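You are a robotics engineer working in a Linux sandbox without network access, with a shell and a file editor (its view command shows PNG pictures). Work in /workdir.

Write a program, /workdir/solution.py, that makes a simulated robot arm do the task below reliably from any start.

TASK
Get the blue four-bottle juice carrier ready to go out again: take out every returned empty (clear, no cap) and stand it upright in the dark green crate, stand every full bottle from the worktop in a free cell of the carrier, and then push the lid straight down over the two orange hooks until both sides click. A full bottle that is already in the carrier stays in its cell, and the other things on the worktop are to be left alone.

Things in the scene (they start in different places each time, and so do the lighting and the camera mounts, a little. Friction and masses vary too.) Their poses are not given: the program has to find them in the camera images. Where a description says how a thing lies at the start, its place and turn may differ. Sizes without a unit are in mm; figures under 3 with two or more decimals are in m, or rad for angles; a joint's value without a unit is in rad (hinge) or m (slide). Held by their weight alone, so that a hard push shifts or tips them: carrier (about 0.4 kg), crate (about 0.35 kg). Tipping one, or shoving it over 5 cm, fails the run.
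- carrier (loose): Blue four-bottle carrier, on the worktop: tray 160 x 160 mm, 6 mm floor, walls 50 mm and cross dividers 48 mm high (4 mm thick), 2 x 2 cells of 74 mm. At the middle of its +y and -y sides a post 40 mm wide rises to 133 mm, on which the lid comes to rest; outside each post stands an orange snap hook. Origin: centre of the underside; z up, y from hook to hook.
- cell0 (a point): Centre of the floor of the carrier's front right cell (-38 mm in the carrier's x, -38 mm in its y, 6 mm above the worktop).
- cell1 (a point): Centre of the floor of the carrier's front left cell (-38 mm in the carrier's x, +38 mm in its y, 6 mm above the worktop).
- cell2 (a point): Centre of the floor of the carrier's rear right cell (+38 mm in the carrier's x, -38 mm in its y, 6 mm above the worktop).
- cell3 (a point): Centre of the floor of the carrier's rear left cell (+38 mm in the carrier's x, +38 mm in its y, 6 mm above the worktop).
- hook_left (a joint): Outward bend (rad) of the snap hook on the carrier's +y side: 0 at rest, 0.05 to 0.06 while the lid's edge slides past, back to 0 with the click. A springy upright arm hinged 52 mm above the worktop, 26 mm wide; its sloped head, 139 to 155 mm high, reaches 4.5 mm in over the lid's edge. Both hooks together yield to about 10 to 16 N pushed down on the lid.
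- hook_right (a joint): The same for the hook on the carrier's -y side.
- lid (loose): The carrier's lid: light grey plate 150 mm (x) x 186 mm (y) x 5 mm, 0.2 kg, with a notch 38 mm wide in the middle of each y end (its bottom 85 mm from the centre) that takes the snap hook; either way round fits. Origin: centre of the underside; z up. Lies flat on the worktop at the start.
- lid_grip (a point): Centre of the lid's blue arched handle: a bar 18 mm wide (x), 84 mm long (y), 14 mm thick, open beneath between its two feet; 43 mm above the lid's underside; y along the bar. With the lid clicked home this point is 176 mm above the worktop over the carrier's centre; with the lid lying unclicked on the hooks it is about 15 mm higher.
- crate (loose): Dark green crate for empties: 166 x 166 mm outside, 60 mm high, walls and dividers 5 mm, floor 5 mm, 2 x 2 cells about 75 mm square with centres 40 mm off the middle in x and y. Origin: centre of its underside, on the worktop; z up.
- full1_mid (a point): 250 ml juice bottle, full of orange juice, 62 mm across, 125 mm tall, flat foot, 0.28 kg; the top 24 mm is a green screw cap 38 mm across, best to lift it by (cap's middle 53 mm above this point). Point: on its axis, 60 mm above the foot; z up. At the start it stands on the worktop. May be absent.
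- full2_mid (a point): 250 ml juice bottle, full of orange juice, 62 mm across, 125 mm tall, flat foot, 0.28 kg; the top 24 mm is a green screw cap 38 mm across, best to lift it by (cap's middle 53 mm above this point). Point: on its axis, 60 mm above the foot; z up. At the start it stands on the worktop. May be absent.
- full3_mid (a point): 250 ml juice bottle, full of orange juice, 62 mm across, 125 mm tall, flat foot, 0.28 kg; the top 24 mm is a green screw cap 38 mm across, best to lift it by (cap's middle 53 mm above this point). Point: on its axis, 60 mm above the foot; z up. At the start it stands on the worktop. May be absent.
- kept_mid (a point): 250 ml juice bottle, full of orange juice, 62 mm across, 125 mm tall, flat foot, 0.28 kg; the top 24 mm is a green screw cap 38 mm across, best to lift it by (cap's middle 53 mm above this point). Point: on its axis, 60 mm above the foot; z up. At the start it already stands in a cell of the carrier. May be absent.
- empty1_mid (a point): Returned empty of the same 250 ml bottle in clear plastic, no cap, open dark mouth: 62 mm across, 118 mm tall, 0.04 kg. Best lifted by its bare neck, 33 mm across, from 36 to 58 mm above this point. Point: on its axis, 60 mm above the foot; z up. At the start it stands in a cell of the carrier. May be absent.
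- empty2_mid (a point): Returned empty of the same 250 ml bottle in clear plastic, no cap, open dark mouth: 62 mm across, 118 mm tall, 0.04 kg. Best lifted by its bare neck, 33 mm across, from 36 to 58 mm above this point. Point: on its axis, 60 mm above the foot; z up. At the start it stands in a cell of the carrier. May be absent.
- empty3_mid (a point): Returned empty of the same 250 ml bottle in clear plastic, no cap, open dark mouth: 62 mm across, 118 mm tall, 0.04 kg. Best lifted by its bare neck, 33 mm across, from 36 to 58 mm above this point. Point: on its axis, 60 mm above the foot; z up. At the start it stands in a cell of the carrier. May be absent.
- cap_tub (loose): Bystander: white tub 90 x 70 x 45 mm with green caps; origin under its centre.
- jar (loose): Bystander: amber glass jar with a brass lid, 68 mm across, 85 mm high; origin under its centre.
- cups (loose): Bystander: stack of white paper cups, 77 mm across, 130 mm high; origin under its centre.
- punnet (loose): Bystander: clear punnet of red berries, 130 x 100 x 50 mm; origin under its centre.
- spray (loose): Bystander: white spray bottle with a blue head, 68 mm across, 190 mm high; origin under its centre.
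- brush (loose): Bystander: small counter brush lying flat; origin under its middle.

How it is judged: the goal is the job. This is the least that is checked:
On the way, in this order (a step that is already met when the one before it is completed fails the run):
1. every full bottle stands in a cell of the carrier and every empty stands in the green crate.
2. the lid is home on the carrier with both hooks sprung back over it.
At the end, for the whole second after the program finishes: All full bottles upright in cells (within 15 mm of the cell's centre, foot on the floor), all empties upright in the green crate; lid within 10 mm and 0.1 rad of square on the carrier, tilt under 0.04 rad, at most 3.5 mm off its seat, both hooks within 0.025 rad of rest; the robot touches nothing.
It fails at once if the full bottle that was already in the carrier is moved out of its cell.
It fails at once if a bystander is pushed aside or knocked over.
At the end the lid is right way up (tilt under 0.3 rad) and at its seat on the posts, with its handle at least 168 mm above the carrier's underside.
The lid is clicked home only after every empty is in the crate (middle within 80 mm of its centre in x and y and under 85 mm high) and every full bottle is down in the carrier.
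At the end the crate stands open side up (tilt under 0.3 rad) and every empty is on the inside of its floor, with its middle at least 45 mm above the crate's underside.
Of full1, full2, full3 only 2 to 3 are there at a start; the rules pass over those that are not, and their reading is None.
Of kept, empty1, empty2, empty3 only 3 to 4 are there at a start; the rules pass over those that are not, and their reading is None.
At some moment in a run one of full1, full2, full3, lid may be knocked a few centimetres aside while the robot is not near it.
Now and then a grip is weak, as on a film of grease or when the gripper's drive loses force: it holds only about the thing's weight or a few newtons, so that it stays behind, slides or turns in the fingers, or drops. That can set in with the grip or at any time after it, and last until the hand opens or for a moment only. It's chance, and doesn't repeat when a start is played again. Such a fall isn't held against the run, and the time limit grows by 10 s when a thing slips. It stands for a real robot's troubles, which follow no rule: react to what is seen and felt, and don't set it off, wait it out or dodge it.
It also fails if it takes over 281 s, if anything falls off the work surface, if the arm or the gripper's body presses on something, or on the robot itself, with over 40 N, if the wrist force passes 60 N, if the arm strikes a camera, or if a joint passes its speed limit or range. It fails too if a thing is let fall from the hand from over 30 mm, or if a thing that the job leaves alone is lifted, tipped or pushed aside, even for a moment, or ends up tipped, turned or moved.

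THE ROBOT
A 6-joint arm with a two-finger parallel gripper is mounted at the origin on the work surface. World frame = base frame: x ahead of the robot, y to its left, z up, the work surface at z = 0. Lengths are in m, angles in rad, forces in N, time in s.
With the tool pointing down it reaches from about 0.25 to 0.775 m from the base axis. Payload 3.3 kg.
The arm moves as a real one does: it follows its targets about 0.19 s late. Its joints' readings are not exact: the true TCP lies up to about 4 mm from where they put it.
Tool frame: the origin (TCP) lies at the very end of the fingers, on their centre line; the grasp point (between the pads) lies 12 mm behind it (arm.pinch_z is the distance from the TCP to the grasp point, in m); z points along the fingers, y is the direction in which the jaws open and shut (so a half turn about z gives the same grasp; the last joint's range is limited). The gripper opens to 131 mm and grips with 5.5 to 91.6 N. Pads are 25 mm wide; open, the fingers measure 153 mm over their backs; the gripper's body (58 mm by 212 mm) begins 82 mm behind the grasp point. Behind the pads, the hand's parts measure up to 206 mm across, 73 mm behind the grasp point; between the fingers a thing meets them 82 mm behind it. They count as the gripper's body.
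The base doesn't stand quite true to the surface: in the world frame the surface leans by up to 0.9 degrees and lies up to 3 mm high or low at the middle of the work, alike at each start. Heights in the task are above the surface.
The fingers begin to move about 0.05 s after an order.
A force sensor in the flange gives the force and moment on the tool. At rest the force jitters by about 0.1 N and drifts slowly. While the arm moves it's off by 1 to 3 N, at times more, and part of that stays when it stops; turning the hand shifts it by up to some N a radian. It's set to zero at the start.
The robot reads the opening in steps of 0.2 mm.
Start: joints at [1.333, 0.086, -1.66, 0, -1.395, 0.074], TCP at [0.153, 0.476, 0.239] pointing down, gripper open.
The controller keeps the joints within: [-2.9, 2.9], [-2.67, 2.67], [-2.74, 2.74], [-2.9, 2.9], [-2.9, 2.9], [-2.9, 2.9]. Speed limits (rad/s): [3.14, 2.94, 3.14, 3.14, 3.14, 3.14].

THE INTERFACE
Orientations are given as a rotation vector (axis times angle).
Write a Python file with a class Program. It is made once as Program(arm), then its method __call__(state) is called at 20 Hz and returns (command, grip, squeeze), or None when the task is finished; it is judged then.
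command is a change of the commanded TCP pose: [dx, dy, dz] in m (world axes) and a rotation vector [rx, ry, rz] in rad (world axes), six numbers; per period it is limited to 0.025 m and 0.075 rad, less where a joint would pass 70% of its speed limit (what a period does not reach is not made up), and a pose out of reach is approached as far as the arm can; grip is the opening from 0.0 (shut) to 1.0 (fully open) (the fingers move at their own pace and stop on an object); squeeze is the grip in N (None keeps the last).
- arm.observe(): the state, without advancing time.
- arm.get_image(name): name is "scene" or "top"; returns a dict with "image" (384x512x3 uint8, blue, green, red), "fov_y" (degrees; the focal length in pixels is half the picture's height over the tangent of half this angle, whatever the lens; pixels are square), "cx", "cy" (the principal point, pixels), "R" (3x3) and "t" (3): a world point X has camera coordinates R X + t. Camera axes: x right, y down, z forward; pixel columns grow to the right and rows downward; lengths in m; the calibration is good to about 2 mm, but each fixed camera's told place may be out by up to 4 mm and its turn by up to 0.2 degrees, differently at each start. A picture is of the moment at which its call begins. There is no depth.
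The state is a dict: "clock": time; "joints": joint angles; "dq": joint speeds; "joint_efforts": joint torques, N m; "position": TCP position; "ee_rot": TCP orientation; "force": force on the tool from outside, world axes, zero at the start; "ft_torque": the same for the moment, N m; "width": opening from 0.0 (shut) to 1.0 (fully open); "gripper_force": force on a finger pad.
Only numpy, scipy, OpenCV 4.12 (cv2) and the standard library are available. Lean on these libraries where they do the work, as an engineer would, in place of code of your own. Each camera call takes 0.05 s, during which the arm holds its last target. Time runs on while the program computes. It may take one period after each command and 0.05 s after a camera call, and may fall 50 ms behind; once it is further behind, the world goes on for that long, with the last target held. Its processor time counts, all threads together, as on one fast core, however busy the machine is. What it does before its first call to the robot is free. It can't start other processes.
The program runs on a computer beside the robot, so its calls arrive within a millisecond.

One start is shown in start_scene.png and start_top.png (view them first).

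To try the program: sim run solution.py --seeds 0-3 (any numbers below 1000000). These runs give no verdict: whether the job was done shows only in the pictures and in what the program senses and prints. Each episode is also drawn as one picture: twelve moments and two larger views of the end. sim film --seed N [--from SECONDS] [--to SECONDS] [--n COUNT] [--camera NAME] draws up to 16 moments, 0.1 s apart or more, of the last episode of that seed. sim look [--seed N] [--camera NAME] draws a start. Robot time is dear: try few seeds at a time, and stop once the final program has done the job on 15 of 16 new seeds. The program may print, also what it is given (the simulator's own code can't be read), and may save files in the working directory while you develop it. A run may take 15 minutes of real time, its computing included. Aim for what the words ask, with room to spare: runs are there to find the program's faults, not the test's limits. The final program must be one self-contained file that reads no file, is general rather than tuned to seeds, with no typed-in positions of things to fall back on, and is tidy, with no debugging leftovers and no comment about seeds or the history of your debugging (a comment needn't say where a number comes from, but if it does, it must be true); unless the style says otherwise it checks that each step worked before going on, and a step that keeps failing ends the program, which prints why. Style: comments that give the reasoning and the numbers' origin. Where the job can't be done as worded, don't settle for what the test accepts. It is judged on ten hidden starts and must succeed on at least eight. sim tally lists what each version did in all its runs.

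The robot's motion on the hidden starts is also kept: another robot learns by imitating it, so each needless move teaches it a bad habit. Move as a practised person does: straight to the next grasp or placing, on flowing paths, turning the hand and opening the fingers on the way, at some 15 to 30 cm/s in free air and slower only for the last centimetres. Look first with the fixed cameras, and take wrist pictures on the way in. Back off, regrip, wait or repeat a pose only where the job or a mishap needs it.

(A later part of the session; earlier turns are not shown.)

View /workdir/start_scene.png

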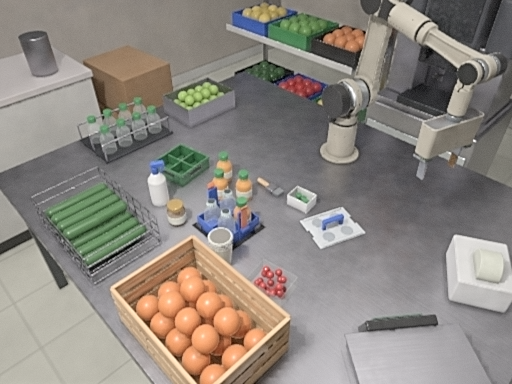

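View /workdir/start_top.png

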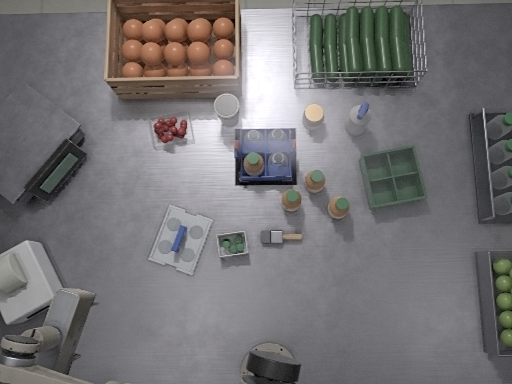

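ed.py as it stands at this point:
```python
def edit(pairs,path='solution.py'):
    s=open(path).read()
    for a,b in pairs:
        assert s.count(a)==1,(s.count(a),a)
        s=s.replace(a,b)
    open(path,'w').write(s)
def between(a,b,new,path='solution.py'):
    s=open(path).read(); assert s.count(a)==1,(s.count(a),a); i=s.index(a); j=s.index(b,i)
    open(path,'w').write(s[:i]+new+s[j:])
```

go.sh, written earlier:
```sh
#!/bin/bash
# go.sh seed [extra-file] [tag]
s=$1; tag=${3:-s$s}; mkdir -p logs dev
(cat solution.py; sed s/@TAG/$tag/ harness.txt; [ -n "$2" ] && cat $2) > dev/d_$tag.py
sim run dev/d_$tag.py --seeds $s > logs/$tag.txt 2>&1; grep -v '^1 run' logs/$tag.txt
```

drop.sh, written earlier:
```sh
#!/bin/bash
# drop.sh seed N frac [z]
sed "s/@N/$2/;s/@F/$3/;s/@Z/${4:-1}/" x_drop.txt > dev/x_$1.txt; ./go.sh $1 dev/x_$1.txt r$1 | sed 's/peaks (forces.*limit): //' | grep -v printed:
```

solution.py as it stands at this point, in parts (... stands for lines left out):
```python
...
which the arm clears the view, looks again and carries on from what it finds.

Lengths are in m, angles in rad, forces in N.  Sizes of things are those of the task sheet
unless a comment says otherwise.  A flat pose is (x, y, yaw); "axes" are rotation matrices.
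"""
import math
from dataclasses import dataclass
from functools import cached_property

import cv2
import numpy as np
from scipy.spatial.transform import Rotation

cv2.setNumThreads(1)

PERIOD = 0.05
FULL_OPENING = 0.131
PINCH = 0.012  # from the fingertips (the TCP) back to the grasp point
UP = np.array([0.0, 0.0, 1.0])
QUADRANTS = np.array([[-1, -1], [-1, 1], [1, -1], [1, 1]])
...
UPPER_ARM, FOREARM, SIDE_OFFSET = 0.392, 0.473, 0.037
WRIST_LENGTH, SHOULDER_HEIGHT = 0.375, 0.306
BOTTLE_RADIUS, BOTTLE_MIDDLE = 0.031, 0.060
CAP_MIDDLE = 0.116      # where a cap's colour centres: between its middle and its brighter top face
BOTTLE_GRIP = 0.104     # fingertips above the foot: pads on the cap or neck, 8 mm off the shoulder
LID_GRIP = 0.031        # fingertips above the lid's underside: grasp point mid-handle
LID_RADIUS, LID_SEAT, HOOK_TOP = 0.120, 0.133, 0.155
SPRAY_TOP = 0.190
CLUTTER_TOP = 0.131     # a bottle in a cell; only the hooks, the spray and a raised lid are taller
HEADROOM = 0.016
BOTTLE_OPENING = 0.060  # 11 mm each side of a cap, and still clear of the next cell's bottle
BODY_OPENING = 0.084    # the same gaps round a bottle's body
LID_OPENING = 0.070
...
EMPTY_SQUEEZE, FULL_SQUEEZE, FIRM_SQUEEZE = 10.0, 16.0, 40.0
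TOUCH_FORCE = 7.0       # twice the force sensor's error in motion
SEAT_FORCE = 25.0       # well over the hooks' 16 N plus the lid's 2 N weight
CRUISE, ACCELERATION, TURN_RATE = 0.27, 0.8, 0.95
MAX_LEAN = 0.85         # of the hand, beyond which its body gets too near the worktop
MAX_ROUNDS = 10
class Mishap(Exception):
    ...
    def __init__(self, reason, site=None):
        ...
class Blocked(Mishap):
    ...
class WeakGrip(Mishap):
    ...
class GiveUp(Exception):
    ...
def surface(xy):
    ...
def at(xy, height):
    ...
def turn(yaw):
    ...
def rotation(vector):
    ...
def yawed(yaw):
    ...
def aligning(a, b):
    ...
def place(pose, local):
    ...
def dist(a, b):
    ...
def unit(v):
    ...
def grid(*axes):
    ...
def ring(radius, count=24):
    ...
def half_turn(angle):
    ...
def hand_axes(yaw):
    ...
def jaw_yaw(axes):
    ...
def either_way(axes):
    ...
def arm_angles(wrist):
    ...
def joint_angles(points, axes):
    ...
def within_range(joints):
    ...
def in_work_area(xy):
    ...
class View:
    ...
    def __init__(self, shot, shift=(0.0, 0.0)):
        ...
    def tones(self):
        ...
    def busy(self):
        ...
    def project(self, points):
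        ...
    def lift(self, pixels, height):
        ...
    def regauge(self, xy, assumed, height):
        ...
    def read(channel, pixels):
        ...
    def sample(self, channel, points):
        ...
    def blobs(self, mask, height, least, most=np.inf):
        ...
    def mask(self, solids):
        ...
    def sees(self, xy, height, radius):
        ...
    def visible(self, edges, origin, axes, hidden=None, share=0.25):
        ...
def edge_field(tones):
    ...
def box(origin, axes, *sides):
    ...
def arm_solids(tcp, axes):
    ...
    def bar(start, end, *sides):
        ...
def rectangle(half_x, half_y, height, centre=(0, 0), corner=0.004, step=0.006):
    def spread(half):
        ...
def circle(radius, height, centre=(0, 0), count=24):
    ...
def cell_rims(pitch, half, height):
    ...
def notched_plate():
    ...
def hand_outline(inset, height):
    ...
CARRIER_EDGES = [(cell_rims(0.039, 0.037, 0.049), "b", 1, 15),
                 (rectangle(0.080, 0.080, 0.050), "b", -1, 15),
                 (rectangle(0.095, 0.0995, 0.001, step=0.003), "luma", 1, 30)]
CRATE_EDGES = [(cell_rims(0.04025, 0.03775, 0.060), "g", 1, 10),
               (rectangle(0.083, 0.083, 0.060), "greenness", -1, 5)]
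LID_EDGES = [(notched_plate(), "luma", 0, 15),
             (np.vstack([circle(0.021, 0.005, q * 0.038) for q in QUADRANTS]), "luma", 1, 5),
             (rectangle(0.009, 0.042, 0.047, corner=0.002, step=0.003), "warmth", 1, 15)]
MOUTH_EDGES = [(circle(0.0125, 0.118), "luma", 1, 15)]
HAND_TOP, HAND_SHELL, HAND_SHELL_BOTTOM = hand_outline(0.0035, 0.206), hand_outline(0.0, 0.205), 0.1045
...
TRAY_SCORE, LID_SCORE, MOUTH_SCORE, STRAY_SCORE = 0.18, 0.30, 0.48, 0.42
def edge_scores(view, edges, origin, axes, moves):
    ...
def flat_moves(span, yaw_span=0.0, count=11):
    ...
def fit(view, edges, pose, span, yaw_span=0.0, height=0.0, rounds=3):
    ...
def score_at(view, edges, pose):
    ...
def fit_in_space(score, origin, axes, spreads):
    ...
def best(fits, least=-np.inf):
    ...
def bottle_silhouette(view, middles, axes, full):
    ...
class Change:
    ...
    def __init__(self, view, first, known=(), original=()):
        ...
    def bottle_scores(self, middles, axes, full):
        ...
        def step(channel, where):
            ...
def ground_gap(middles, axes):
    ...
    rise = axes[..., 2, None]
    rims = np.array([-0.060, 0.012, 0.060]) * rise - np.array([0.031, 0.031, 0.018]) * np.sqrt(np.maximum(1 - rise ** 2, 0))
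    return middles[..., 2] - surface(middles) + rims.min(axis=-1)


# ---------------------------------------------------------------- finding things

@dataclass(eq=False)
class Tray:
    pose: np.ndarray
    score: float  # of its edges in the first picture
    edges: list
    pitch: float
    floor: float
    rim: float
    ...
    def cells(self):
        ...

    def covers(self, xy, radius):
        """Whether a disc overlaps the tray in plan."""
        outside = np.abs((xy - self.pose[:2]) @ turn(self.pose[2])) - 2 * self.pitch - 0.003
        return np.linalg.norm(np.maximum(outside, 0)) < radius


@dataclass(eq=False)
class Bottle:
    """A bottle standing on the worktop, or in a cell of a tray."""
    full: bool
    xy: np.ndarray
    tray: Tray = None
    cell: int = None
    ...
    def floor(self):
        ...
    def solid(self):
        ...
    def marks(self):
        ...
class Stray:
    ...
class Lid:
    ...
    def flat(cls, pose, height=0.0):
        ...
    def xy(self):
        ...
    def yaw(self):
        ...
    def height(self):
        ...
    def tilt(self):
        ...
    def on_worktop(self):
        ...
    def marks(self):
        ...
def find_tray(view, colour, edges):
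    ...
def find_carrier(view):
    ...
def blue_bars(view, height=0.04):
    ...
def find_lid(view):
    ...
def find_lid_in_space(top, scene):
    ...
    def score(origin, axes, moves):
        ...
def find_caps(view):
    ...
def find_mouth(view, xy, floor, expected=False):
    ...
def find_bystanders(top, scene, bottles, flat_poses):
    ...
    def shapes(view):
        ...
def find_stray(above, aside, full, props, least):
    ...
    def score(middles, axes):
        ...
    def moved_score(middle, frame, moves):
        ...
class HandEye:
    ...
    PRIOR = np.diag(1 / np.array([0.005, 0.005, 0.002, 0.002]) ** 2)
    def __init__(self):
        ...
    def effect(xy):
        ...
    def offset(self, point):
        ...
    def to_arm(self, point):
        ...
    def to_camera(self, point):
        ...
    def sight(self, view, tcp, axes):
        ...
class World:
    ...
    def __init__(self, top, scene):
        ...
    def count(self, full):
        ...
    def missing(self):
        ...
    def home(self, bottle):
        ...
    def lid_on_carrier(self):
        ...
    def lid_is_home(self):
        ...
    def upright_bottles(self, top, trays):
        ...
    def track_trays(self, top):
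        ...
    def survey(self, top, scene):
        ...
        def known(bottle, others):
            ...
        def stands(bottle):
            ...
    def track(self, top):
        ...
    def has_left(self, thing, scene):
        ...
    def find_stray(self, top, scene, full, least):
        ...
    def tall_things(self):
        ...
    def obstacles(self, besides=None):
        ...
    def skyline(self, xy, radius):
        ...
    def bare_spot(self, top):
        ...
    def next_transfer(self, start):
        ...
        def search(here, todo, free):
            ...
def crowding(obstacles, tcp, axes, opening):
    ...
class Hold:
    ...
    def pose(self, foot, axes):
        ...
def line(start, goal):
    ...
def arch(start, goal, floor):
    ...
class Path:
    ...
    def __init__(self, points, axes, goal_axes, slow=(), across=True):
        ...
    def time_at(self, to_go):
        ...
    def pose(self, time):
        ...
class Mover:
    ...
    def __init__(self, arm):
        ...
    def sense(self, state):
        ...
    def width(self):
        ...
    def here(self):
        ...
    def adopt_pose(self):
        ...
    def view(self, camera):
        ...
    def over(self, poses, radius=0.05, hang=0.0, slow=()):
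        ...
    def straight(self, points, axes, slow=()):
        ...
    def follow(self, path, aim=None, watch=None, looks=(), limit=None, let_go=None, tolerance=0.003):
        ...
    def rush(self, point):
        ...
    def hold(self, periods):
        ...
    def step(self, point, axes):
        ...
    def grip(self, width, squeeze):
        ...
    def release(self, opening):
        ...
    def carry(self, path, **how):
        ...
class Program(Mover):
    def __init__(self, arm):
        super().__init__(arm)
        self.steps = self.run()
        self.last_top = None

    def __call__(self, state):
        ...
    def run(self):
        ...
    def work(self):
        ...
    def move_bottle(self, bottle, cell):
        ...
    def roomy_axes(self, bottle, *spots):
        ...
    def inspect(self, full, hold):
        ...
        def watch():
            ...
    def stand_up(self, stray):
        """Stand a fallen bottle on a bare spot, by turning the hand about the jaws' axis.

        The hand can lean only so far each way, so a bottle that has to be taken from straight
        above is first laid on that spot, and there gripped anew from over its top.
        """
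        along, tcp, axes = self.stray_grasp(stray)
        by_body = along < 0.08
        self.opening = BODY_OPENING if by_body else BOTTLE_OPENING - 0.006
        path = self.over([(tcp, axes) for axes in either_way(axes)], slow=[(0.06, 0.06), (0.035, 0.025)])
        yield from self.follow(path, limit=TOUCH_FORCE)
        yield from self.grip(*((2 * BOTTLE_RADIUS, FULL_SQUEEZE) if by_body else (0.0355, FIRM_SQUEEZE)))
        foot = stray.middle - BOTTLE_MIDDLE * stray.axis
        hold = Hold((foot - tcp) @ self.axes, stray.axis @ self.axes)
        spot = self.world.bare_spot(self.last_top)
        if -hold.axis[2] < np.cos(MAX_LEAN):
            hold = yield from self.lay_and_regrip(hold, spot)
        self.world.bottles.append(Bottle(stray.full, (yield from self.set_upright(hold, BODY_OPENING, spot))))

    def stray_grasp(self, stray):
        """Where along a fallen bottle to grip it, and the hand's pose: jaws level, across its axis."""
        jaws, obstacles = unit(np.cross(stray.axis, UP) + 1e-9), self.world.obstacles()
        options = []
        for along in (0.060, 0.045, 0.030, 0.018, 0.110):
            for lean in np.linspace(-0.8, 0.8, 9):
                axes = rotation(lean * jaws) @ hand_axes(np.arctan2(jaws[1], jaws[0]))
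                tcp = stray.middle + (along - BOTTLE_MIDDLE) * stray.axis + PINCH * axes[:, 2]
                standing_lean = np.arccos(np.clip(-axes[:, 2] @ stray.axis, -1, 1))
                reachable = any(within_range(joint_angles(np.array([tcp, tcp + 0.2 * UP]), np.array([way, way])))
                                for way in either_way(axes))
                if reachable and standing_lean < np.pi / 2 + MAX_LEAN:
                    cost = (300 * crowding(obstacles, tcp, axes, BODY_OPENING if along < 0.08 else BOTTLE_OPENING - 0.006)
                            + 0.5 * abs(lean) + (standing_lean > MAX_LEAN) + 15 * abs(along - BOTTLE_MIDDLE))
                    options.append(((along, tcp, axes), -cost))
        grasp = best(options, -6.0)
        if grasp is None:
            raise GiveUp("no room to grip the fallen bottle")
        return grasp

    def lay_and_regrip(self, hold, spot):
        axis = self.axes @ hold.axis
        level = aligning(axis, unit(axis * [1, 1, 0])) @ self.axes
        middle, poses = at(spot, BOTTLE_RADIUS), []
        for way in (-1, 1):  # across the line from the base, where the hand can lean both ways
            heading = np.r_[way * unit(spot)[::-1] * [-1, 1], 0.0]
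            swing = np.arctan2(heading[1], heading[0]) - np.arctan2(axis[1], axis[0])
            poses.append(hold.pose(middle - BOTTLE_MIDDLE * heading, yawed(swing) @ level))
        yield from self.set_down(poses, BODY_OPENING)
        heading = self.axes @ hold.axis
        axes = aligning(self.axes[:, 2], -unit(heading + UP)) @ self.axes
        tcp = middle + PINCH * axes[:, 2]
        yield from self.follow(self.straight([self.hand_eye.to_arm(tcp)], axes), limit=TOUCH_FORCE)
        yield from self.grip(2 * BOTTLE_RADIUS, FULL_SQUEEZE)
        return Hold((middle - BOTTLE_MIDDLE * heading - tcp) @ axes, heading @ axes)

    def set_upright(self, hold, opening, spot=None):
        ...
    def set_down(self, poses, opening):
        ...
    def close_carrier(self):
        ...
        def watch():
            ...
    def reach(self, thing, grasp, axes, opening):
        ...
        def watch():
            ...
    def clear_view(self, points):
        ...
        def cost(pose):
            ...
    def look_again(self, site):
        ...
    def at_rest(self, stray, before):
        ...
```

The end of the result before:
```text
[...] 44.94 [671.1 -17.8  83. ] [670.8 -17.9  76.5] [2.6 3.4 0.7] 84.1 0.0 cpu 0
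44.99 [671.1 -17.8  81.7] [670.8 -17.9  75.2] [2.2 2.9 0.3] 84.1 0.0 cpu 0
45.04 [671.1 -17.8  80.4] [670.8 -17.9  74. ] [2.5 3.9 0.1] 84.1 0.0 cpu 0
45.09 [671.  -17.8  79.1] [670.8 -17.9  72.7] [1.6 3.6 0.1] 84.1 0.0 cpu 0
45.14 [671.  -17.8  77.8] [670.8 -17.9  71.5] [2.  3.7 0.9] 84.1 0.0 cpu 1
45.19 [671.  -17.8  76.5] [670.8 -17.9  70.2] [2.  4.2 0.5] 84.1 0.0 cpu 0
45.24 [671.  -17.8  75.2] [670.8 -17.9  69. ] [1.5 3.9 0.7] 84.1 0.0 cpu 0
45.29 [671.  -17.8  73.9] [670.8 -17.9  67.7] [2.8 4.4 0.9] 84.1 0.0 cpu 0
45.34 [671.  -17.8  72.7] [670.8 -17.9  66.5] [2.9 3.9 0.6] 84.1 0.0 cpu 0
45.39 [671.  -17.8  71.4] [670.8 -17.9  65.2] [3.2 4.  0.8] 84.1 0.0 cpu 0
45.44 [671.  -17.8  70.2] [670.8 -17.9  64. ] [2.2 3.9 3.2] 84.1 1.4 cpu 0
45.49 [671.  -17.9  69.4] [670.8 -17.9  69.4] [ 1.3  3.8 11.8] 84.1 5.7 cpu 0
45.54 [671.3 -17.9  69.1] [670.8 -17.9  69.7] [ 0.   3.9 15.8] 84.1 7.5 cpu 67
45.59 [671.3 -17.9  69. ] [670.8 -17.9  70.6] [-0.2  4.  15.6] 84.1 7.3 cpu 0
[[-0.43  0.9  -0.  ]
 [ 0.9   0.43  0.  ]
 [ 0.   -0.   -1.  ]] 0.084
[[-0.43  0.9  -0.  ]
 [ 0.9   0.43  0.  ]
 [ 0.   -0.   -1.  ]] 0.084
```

```bash
cd /workdir && python - <<'E'
from ed import *
between('    def stray_grasp(','    def lay_and_regrip','''    def stray_grasp(self, stray):
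        """Where along a fallen bottle to grip it, and the hand's pose, with the jaws across its axis."""
        jaws, obstacles = unit(np.cross(stray.axis, UP) + 1e-9), self.world.obstacles()
        level = hand_axes(np.arctan2(jaws[1], jaws[0]))
        options = []
        for along, lean, roll in product((0.018, 0.030, 0.045, 0.060, 0.110), np.linspace(-0.8, 0.8, 9),
                                         np.linspace(-1.2, 1.2, 7)):
            axes = rotation(roll * stray.axis) @ rotation(lean * jaws) @ level
            tcp = stray.middle + (along - BOTTLE_MIDDLE) * stray.axis + PINCH * axes[:, 2]
            lean_now, lean_after = np.arccos(np.clip(-axes[:, 2] @ np.c_[UP, stray.axis], -1, 1))
            regrip = lean_after > MAX_LEAN  # for which the jaws have to be level
            if lean_now > MAX_LEAN or lean_after > np.pi / 2 + MAX_LEAN or regrip and abs(roll) > 0.01:
                continue
            if any(within_range(joint_angles(np.array([tcp, tcp + 0.2 * UP]), np.array([way, way])))
                   for way in either_way(axes)):
                tried = sum(np.linalg.norm(tcp - other) < 0.01 for other in self.tried_grasps)
                cost = (300 * crowding(obstacles, tcp, axes, stray_opening(along)) + 0.5 * lean_now + regrip
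                        + 15 * abs(along - BOTTLE_MIDDLE) + tried)
                options.append(((along, tcp, axes), -cost))
        grasp = best(options, -7.0)
        if grasp is None:
            raise GiveUp("no room to grip the fallen bottle")
        self.tried_grasps.append(grasp[1])
        return grasp

''')
edit([('import cached_property\n','import cached_property\nfrom itertools import product\n'),
('''        by_body = along < 0.08
        self.opening = BODY_OPENING if by_body else BOTTLE_OPENING - 0.006
''','''        self.opening = stray_opening(along)
        by_body = self.opening == BODY_OPENING
'''),
('        self.last_top = None\n','        self.last_top = None\n        self.tried_grasps = []  # on fallen bottles\n'),
('''@dataclass
class Hold:''','''def stray_opening(along):
    """Opening for a grip this far above a bottle's foot: round its body, or snug round its top."""
    return BODY_OPENING if along < 0.08 else BOTTLE_OPENING - 0.006


@dataclass
class Hold:'''),
])
E
cat > x_lid.txt <<'E'
# aim the first lid press off by a few mm
_off=np.array(@O); _carry=Program.carry; _k=[0]
def _c(s,path,**k):
    if s.held_width==.018 and not _k[0]:
        _k[0]=1; a=k['aim']; k['aim']=lambda:a()+np.r_[turn(s.world.carrier.pose[2])@_off,0]
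    yield from _carry(s,path,**k)
Program.carry=_c
_sv=World.survey
def _s(w,*a):
    _sv(w,*a)
    if w.lid and not w.lid.on_worktop: print('  lid',((w.lid.xy-w.carrier.pose[:2])@turn(w.carrier.pose[2])*1e3).round(1),'h %.1f'%(w.lid.height*1e3),w.lid.axes[2,:2].round(3),'yaw %.3f'%half_turn(w.lid.yaw-w.carrier.pose[2]))
World.survey=_s
World.next_transfer=lambda *a:None
E
cat > lid.sh <<'E'
#!/bin/bash
sed "s/@O/$2/" x_lid.txt > dev/x_$1.txt; ./go.sh $1 dev/x_$1.txt r$1 | sed 's/peaks (forces.*limit): //' | grep -v printed:
E
chmod +x lid.sh
(./drop.sh 1 6 0.9 > o1 & ./lid.sh 11 [0,-.006] > o2 & ./lid.sh 13 [0,.007] >o3 & ./lid.sh 14 [.009,0] >o4 & wait; cat o1 o2 o3 o4)
```

```text
seed 1: ran (52.88 s, 9.53 s of it while the program computed)
  {'wrist_N': 5.69, 'joint_speed': 0.29}
    22.7 s: it slipped out of the fingers
    DROP at 34.6 [ 0.528 -0.42   0.301] 0.033
    34.9 s: it slipped out of the fingers
    giving up: cannot find a dropped bottle
    lid [ -4.2 405.5] h 0.0 tilt 0.000 yaw -1.126 stock {True: 4, False: 3} eye [-0.6  6.9 -0.3  3.1] 26
seed 1 drawn, picture: /workdir/pics/film_64_1.png
seed 11: stopped at 25.64 s: the force at the wrist passed 60 N (25.64 s, 3.52 s of it while the program computed)
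  {'wrist_N': 60.07, 'joint_speed': 0.33}
      lid [-6.2 -7.5] h 140.7 [-0.275  0.147] yaw -0.021
seed 11 drawn, picture: /workdir/pics/film_63_11.png
seed 13: ran (73.61 s, 5.56 s of it while the program computed)
  {'wrist_N': 44.66, 'joint_speed': 0.34}
      lid [ 1.1 11.9] h 143.0 [ 0.053 -0.131] yaw 0.025
      lid [2.3 0.4] h 142.4 [ 0.066 -0.129] yaw 0.020
      lid [3.7 0.3] h 142.1 [ 0.065 -0.134] yaw 0.020
      lid [ 3.6 -0.3] h 142.0 [ 0.066 -0.132] yaw 0.024
      lid [ 3.6 -0.2] h 142.3 [ 0.067 -0.13 ] yaw 0.028
      lid [ 3.6 -0. ] h 142.2 [ 0.068 -0.134] yaw 0.036
      lid [ 3.5 -0.5] h 141.9 [ 0.073 -0.13 ] yaw 0.038
      lid [3.7 2. ] h 142.4 [ 0.069 -0.13 ] yaw 0.041
      lid [2.9 2.1] h 144.0 [ 0.088 -0.122] yaw 0.042
      lid [2.9 2.1] h 144.1 [ 0.093 -0.125] yaw 0.040
      lid [2.9 2. ] h 144.2 [ 0.092 -0.124] yaw 0.041
      lid [1.5 0.1] h 142.7 [ 0.058 -0.127] yaw 0.020
      lid [2.3 0.2] h 142.5 [ 0.061 -0.127] yaw 0.023
    giving up: too many mishaps
    lid [2.3 0.2] h 142.5 tilt 0.141 yaw 0.023 stock {True: 3, False: 3} eye [4.6 2.2 0.3 1.1] 23
seed 13 drawn, picture: /workdir/pics/film_66_13.png
seed 14: ran (23.21 s, 1.31 s of it while the program computed)
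  {'wrist_N': 25.79, 'joint_speed': 0.3}
      lid [ 6.  -1.6] h 150.2 [0.204 0.025] yaw 0.013
      lid [1.  1.2] h 133.7 [0.033 0.006] yaw 0.005
    done: the bottles are exchanged and the lid is seen to be home
    lid [1.  1.2] h 133.7 tilt 0.034 yaw 0.005 stock {True: 4, False: 3} eye [-0.6  3.6  1.3  3.3] 17
seed 14 drawn, picture: /workdir/pics/film_65_14.png
```

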